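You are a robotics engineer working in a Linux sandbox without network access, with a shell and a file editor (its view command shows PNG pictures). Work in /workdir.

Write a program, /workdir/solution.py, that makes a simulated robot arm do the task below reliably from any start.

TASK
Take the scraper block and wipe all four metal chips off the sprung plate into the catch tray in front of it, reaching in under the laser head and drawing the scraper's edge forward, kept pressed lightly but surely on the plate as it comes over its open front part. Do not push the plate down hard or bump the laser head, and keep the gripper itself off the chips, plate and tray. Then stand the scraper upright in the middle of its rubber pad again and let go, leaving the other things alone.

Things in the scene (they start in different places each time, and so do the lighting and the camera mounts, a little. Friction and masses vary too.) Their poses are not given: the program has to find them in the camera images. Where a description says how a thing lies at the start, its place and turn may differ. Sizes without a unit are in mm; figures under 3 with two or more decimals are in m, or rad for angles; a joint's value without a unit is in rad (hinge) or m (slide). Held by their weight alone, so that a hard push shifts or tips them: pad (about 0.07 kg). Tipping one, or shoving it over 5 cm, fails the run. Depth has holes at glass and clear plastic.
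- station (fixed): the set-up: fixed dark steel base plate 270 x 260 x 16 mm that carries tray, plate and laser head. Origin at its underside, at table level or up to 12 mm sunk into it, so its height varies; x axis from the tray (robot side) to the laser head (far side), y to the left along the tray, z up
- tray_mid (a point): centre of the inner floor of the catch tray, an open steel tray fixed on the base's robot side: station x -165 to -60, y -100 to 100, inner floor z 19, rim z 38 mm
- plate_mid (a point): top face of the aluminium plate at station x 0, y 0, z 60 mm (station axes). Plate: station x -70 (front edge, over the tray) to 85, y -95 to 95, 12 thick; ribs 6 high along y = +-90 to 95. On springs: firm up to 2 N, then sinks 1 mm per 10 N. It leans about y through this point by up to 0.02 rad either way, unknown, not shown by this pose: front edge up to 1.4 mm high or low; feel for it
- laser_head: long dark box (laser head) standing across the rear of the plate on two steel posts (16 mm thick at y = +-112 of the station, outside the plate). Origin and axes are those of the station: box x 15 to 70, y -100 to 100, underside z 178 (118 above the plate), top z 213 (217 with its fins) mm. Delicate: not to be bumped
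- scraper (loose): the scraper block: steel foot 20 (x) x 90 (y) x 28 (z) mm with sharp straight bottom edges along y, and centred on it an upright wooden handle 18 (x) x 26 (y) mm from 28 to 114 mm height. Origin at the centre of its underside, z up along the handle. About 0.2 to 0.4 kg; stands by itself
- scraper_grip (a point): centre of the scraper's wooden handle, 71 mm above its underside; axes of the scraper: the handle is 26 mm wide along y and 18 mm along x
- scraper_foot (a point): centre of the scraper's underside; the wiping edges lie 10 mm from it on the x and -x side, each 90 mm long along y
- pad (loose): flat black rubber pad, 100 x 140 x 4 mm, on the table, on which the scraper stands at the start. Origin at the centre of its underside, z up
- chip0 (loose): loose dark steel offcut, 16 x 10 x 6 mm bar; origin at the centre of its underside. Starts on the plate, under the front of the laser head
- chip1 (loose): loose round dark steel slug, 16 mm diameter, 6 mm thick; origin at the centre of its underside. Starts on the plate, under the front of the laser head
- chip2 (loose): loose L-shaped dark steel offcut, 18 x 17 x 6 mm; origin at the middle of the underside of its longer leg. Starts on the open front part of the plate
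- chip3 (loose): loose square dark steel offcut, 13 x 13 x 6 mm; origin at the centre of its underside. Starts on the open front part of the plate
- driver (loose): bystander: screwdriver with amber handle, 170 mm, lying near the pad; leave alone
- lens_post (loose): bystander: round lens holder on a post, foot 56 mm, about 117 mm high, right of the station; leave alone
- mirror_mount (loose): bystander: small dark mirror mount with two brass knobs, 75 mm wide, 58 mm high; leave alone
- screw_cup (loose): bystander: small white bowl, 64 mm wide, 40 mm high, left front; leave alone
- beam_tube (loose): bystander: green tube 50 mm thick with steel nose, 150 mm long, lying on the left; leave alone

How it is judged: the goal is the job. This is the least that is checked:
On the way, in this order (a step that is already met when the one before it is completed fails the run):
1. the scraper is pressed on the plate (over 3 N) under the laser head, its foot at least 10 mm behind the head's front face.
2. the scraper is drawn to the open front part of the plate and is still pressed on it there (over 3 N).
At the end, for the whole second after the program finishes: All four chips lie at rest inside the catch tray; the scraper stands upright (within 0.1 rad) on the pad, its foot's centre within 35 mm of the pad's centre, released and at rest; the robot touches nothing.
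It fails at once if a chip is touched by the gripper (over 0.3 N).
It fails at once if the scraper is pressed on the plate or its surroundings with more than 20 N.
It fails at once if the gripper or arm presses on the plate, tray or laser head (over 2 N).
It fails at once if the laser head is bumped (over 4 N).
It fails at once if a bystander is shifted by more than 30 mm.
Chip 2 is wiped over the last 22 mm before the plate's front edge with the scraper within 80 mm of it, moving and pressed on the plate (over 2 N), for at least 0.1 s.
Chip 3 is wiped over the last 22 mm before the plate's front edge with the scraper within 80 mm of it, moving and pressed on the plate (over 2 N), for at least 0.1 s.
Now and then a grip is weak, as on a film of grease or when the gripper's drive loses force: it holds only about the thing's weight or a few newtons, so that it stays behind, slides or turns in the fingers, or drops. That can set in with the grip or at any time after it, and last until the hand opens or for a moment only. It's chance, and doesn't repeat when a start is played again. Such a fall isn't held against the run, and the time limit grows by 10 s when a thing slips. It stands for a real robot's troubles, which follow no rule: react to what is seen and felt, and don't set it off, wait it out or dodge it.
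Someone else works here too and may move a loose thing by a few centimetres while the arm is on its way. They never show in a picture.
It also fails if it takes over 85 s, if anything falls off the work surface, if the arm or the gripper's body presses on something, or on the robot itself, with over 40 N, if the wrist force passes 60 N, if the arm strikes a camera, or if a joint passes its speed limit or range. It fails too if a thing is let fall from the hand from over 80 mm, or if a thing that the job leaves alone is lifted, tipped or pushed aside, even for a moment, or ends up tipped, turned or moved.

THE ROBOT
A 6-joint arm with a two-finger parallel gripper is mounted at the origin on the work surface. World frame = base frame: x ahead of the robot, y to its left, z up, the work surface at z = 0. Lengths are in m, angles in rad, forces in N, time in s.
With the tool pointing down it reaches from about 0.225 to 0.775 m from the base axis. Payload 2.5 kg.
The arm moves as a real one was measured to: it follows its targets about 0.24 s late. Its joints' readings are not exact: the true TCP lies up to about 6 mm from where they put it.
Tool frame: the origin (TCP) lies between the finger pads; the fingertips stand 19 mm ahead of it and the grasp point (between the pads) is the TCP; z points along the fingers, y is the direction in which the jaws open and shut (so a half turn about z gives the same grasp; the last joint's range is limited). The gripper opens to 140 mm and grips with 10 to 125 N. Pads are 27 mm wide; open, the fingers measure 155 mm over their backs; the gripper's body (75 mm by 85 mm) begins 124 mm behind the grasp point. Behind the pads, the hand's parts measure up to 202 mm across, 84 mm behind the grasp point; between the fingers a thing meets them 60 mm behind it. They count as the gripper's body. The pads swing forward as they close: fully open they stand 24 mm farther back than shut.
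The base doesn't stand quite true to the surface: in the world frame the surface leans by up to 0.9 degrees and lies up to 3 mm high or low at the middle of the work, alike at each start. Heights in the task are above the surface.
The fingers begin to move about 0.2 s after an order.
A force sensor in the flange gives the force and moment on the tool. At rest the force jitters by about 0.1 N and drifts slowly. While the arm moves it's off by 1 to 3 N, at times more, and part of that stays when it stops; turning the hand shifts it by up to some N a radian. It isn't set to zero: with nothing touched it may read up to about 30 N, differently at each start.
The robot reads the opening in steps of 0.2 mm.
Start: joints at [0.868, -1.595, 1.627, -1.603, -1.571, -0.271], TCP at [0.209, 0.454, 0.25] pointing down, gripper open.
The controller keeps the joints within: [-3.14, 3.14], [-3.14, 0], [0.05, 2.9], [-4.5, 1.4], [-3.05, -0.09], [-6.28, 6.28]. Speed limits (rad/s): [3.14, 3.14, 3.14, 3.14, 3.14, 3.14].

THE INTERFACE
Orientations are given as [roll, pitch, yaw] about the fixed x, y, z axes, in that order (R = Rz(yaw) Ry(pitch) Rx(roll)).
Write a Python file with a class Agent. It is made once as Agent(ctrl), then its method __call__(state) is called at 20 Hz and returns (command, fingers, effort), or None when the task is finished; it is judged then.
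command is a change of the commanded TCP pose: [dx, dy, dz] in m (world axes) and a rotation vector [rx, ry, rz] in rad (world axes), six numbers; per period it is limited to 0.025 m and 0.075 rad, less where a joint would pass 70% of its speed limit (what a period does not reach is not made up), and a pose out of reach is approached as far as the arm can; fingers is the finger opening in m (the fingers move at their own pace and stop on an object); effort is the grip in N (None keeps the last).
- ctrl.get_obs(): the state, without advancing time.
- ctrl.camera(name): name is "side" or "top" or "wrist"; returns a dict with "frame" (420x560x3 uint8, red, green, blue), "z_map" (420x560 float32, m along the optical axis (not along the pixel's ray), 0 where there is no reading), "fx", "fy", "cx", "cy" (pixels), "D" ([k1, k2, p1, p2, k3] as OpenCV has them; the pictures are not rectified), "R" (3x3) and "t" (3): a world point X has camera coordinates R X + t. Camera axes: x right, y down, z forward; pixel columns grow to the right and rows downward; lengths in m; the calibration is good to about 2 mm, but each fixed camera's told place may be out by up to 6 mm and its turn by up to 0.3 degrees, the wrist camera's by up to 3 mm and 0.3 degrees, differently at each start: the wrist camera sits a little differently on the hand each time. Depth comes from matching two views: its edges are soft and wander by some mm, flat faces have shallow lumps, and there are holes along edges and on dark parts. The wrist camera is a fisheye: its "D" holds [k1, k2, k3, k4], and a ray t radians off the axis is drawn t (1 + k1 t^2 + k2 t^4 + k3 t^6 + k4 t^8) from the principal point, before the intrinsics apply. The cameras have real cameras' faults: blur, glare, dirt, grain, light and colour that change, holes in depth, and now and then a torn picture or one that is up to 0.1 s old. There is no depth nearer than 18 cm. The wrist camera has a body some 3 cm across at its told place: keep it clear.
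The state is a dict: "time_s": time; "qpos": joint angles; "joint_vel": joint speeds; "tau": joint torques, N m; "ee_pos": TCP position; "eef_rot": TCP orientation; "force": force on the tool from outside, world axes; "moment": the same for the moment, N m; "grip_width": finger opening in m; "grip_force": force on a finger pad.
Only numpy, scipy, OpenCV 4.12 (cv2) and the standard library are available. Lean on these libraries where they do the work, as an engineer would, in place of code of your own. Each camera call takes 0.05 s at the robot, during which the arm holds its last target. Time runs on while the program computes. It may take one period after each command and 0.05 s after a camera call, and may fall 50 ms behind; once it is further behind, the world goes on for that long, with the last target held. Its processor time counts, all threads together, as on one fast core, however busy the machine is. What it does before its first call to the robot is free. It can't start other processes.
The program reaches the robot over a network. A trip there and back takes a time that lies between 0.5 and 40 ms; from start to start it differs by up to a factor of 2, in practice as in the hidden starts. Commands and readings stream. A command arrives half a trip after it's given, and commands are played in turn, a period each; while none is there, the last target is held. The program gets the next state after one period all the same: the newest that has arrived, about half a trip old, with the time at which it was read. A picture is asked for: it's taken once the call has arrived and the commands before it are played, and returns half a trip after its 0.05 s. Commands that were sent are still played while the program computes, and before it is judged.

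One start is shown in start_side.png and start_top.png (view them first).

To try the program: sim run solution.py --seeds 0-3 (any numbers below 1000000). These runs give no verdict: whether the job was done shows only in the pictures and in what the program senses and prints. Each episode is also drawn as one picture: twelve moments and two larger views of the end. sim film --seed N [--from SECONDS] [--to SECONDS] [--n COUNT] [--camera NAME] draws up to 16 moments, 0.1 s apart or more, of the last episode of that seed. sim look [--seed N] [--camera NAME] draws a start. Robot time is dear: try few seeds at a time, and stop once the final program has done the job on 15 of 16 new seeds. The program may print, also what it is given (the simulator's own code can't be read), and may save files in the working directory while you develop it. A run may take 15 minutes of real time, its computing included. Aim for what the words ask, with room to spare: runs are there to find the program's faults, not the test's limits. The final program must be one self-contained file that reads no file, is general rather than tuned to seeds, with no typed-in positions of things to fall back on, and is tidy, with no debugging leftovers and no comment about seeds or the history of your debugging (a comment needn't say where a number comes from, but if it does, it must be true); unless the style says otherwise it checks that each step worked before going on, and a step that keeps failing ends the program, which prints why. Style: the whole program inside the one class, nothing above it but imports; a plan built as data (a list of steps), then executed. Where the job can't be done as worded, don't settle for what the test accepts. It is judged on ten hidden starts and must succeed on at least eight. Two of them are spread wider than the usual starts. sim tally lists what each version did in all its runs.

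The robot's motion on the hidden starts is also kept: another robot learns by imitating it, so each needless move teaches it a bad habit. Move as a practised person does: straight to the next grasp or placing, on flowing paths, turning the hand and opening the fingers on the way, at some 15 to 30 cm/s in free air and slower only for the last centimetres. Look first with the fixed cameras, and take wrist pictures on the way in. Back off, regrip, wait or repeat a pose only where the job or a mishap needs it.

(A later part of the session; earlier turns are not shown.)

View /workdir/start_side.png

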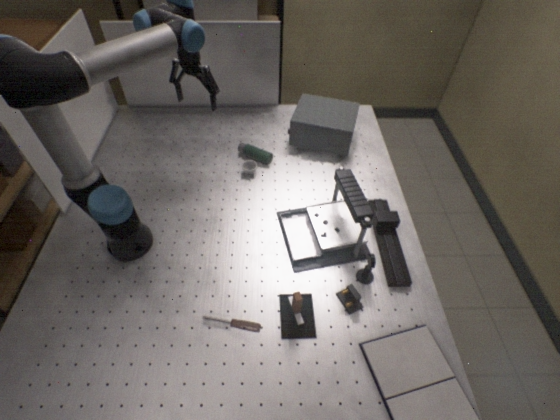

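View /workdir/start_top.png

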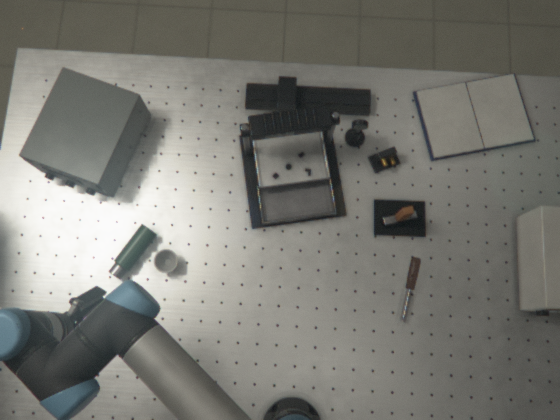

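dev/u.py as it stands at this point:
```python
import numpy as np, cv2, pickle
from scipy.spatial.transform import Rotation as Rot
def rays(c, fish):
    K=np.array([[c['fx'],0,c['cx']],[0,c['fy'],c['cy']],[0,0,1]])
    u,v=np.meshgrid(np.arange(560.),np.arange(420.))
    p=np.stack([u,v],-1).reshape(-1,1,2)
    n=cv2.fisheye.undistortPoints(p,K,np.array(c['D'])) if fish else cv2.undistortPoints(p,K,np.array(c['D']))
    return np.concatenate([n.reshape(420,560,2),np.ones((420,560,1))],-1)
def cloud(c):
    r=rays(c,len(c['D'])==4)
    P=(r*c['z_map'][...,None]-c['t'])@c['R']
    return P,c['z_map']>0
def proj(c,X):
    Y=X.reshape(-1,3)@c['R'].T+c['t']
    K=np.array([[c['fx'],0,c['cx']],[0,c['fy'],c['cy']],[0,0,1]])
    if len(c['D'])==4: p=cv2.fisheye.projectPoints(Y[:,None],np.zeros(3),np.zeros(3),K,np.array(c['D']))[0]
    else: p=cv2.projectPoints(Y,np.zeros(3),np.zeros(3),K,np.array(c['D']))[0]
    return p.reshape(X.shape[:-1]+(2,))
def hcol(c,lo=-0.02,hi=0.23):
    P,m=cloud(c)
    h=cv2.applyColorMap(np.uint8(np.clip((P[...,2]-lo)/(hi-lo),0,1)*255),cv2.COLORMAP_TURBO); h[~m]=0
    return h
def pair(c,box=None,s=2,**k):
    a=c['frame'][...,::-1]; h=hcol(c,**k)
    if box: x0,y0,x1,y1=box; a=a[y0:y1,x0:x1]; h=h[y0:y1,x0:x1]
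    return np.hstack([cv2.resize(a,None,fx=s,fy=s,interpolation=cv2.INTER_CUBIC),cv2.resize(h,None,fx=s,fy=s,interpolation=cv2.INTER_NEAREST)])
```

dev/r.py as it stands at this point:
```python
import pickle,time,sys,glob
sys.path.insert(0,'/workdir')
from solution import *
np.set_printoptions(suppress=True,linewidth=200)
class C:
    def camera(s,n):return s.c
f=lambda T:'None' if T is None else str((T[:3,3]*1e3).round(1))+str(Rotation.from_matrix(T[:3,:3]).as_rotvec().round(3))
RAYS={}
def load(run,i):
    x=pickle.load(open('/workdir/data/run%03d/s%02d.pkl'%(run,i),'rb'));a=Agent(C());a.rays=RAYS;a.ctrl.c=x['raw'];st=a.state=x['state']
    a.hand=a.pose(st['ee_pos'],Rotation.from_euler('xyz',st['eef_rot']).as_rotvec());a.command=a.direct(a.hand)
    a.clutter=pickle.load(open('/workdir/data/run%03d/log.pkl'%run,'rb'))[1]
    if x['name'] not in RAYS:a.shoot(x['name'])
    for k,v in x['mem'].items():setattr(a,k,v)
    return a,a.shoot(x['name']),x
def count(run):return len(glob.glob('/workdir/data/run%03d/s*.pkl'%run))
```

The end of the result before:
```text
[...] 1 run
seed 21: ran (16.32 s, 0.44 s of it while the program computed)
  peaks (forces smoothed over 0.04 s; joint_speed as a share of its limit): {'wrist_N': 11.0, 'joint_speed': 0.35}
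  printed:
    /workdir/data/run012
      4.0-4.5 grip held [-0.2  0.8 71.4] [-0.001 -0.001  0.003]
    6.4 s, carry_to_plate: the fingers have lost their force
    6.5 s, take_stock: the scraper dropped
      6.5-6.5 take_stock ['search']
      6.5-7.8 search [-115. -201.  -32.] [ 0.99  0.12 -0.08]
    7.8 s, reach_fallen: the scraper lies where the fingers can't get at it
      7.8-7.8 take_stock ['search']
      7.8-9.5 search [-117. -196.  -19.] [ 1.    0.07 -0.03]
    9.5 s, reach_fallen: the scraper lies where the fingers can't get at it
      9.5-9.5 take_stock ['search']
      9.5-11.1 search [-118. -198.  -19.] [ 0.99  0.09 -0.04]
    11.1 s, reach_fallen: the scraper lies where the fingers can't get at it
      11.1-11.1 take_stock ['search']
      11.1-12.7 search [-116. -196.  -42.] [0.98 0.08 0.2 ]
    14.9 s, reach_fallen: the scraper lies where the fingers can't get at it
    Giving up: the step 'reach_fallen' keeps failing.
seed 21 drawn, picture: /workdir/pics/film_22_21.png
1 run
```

```bash
cd /workdir; cat > dev/show.py <<'E'
from r import *
from u import pair
run=int(sys.argv[1]);I=[]
for i in map(int,sys.argv[2:]):
    a,s,x=load(run,i);c=dict(x['raw']);c['frame']=np.uint8(255*(c['frame']/255)**.6)
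    print(i,x['step'],x['state']['time_s'])
    if x['step']=='search':t=time.time();print(a.see_fallen(s),f(a.scraper),time.time()-t);T=a.scraper
    elif a.held is not None:
        h=a.see_held(s);print(f(h));T=s['hand']@(h if h is not None else a.held)
    else:T=a.scraper
    im=pair(c,(120,60,440,340),3,lo=-.005,hi=.13)
    for b in a.SCRAPER:
        P=np.array(list(product(*b.T)));uv=(a.project(s,a.place(T,P))-[119.67,59.67])*3
        for j in range(8):
            for k in(1,2,4):
                if not j&k:cv2.line(im,tuple(uv[j].astype(int).tolist()),tuple(uv[j|k].astype(int).tolist()),(0,255,0))
    I.append(im)
cv2.imwrite('/workdir/data/a.png',np.vstack(I))
E
python - <<'E'
import pickle,glob
for f in sorted(glob.glob('/workdir/data/run012/s*')):x=pickle.load(open(f,'rb'));print(f[-7:-4],x['step'],end='; ')
E
python dev/show.py 12 7 10
```

View /workdir/data/a.png

```text
s00 survey; s01 survey; s02 reach; s03 reach; s04 reach; s05 grip; s06 lift; s07 search; s08 search; s09 search; s10 search; s11 reach_fallen; s12 end; 7 search 7.775
True [524.7 -25.4  21.1][0.204 1.639 0.356] 0.14034461975097656
10 search 12.7167
True [522.1 -20.3  11.3][-0.044  1.365  0.016] 0.14075016975402832
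```

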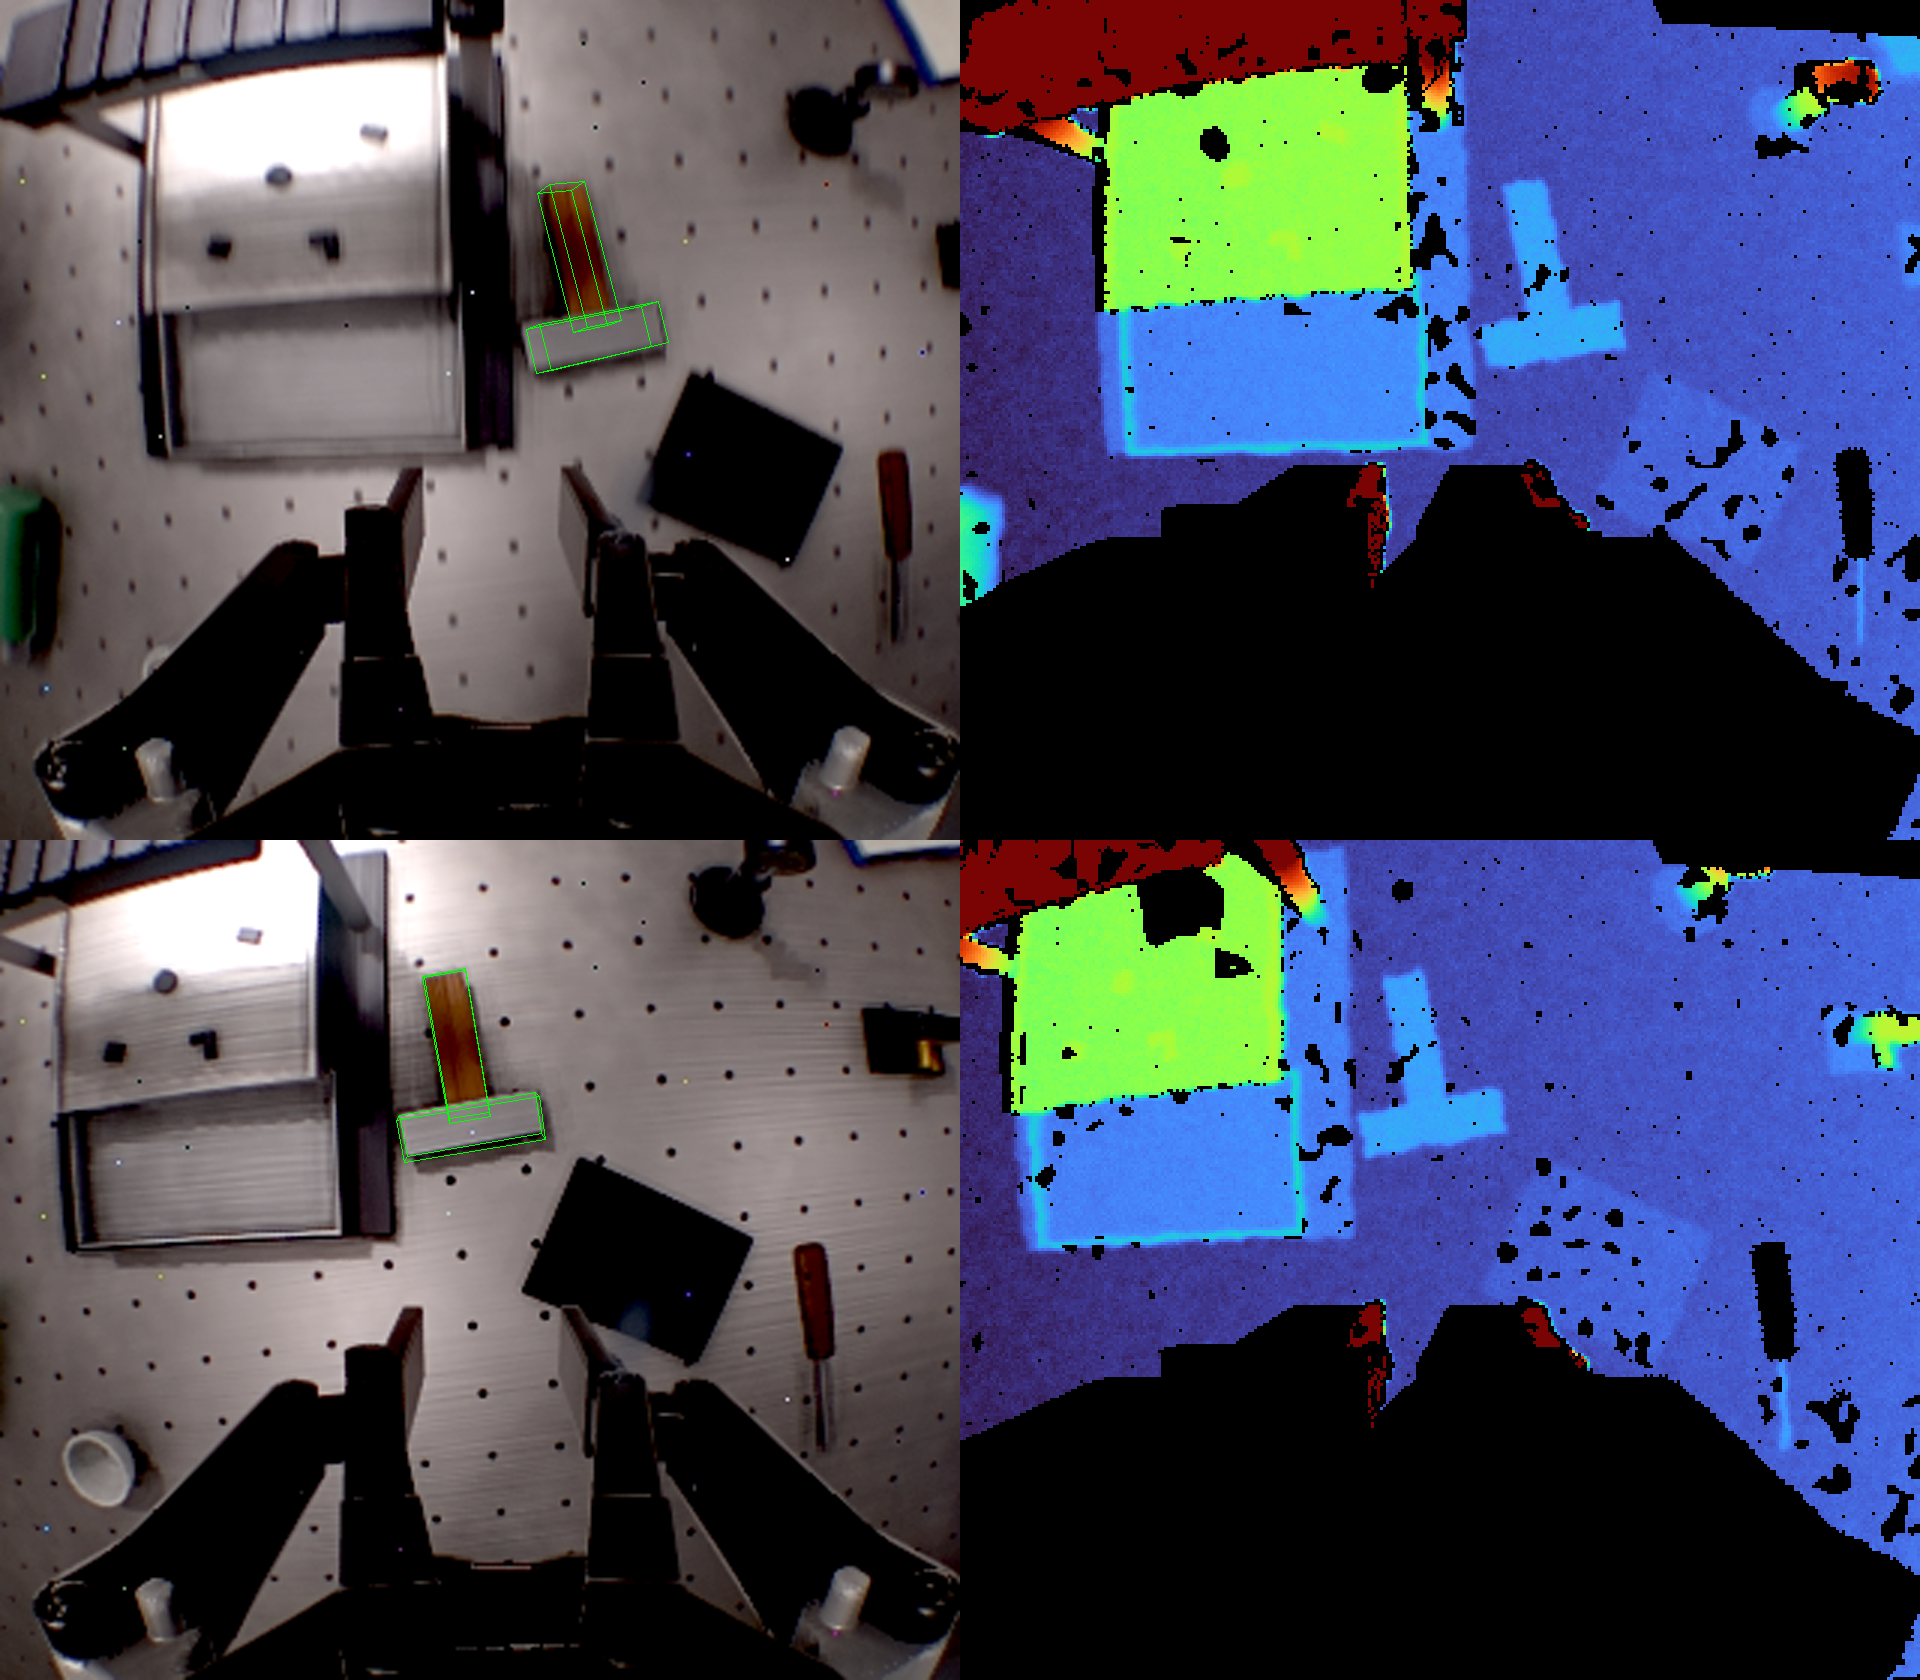

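```bash
cd /workdir; cat > dev/chips.py <<'E'
from r import *
I=[]
for run in map(int,sys.argv[2:]):
  n=0
  for i in range(count(run)):
    x=pickle.load(open('/workdir/data/run%03d/s%02d.pkl'%(run,i),'rb'))
    if x['step'] not in sys.argv[1].split(','):continue
    a,s,x=load(run,i)
    if a.held is not None:a.held=a.see_held(s)
    ok=a.see_station(s);old=a.chips;a.chips=[];a.see_chips(s)
    xs,ys=np.arange(-.07,.075,.001),np.arange(-.085,.0855,.001)
    g,h=a.plan_view(s,a.station@a.face@a.pose((0,0,.004)),xs,ys)
    g=cv2.cvtColor(np.uint8(255*(g/255)**.6),cv2.COLOR_GRAY2BGR);hh=cv2.applyColorMap(np.uint8(np.clip(np.nan_to_num(h+.006)/.01,0,1)*255),cv2.COLORMAP_TURBO);hh[np.isnan(h)]=0
    for c in a.chips:cv2.rectangle(g,(int(c[2]*1e3+85),int(c[0]*1e3+70)),(int(c[3]*1e3+85),int(c[1]*1e3+70)),(0,255,0))
    im=np.ascontiguousarray(np.hstack([hh,g])[::-1,::-1]);cv2.putText(im,'%d/%d %s'%(run,i,ok),(2,12),0,.4,(0,255,255));I.append(im)
I+=[I[0]*0]*(-len(I)%4)
o=np.vstack([np.hstack(I[k:k+4]) for k in range(0,len(I),4)]);cv2.imwrite('data/a.png',cv2.resize(o,None,fx=1.45,fy=1.45))
E
python dev/chips.py carry_to_plate,inspect 1 2 3 4 5 6 7 8 9 10
```

View /workdir/data/a.png

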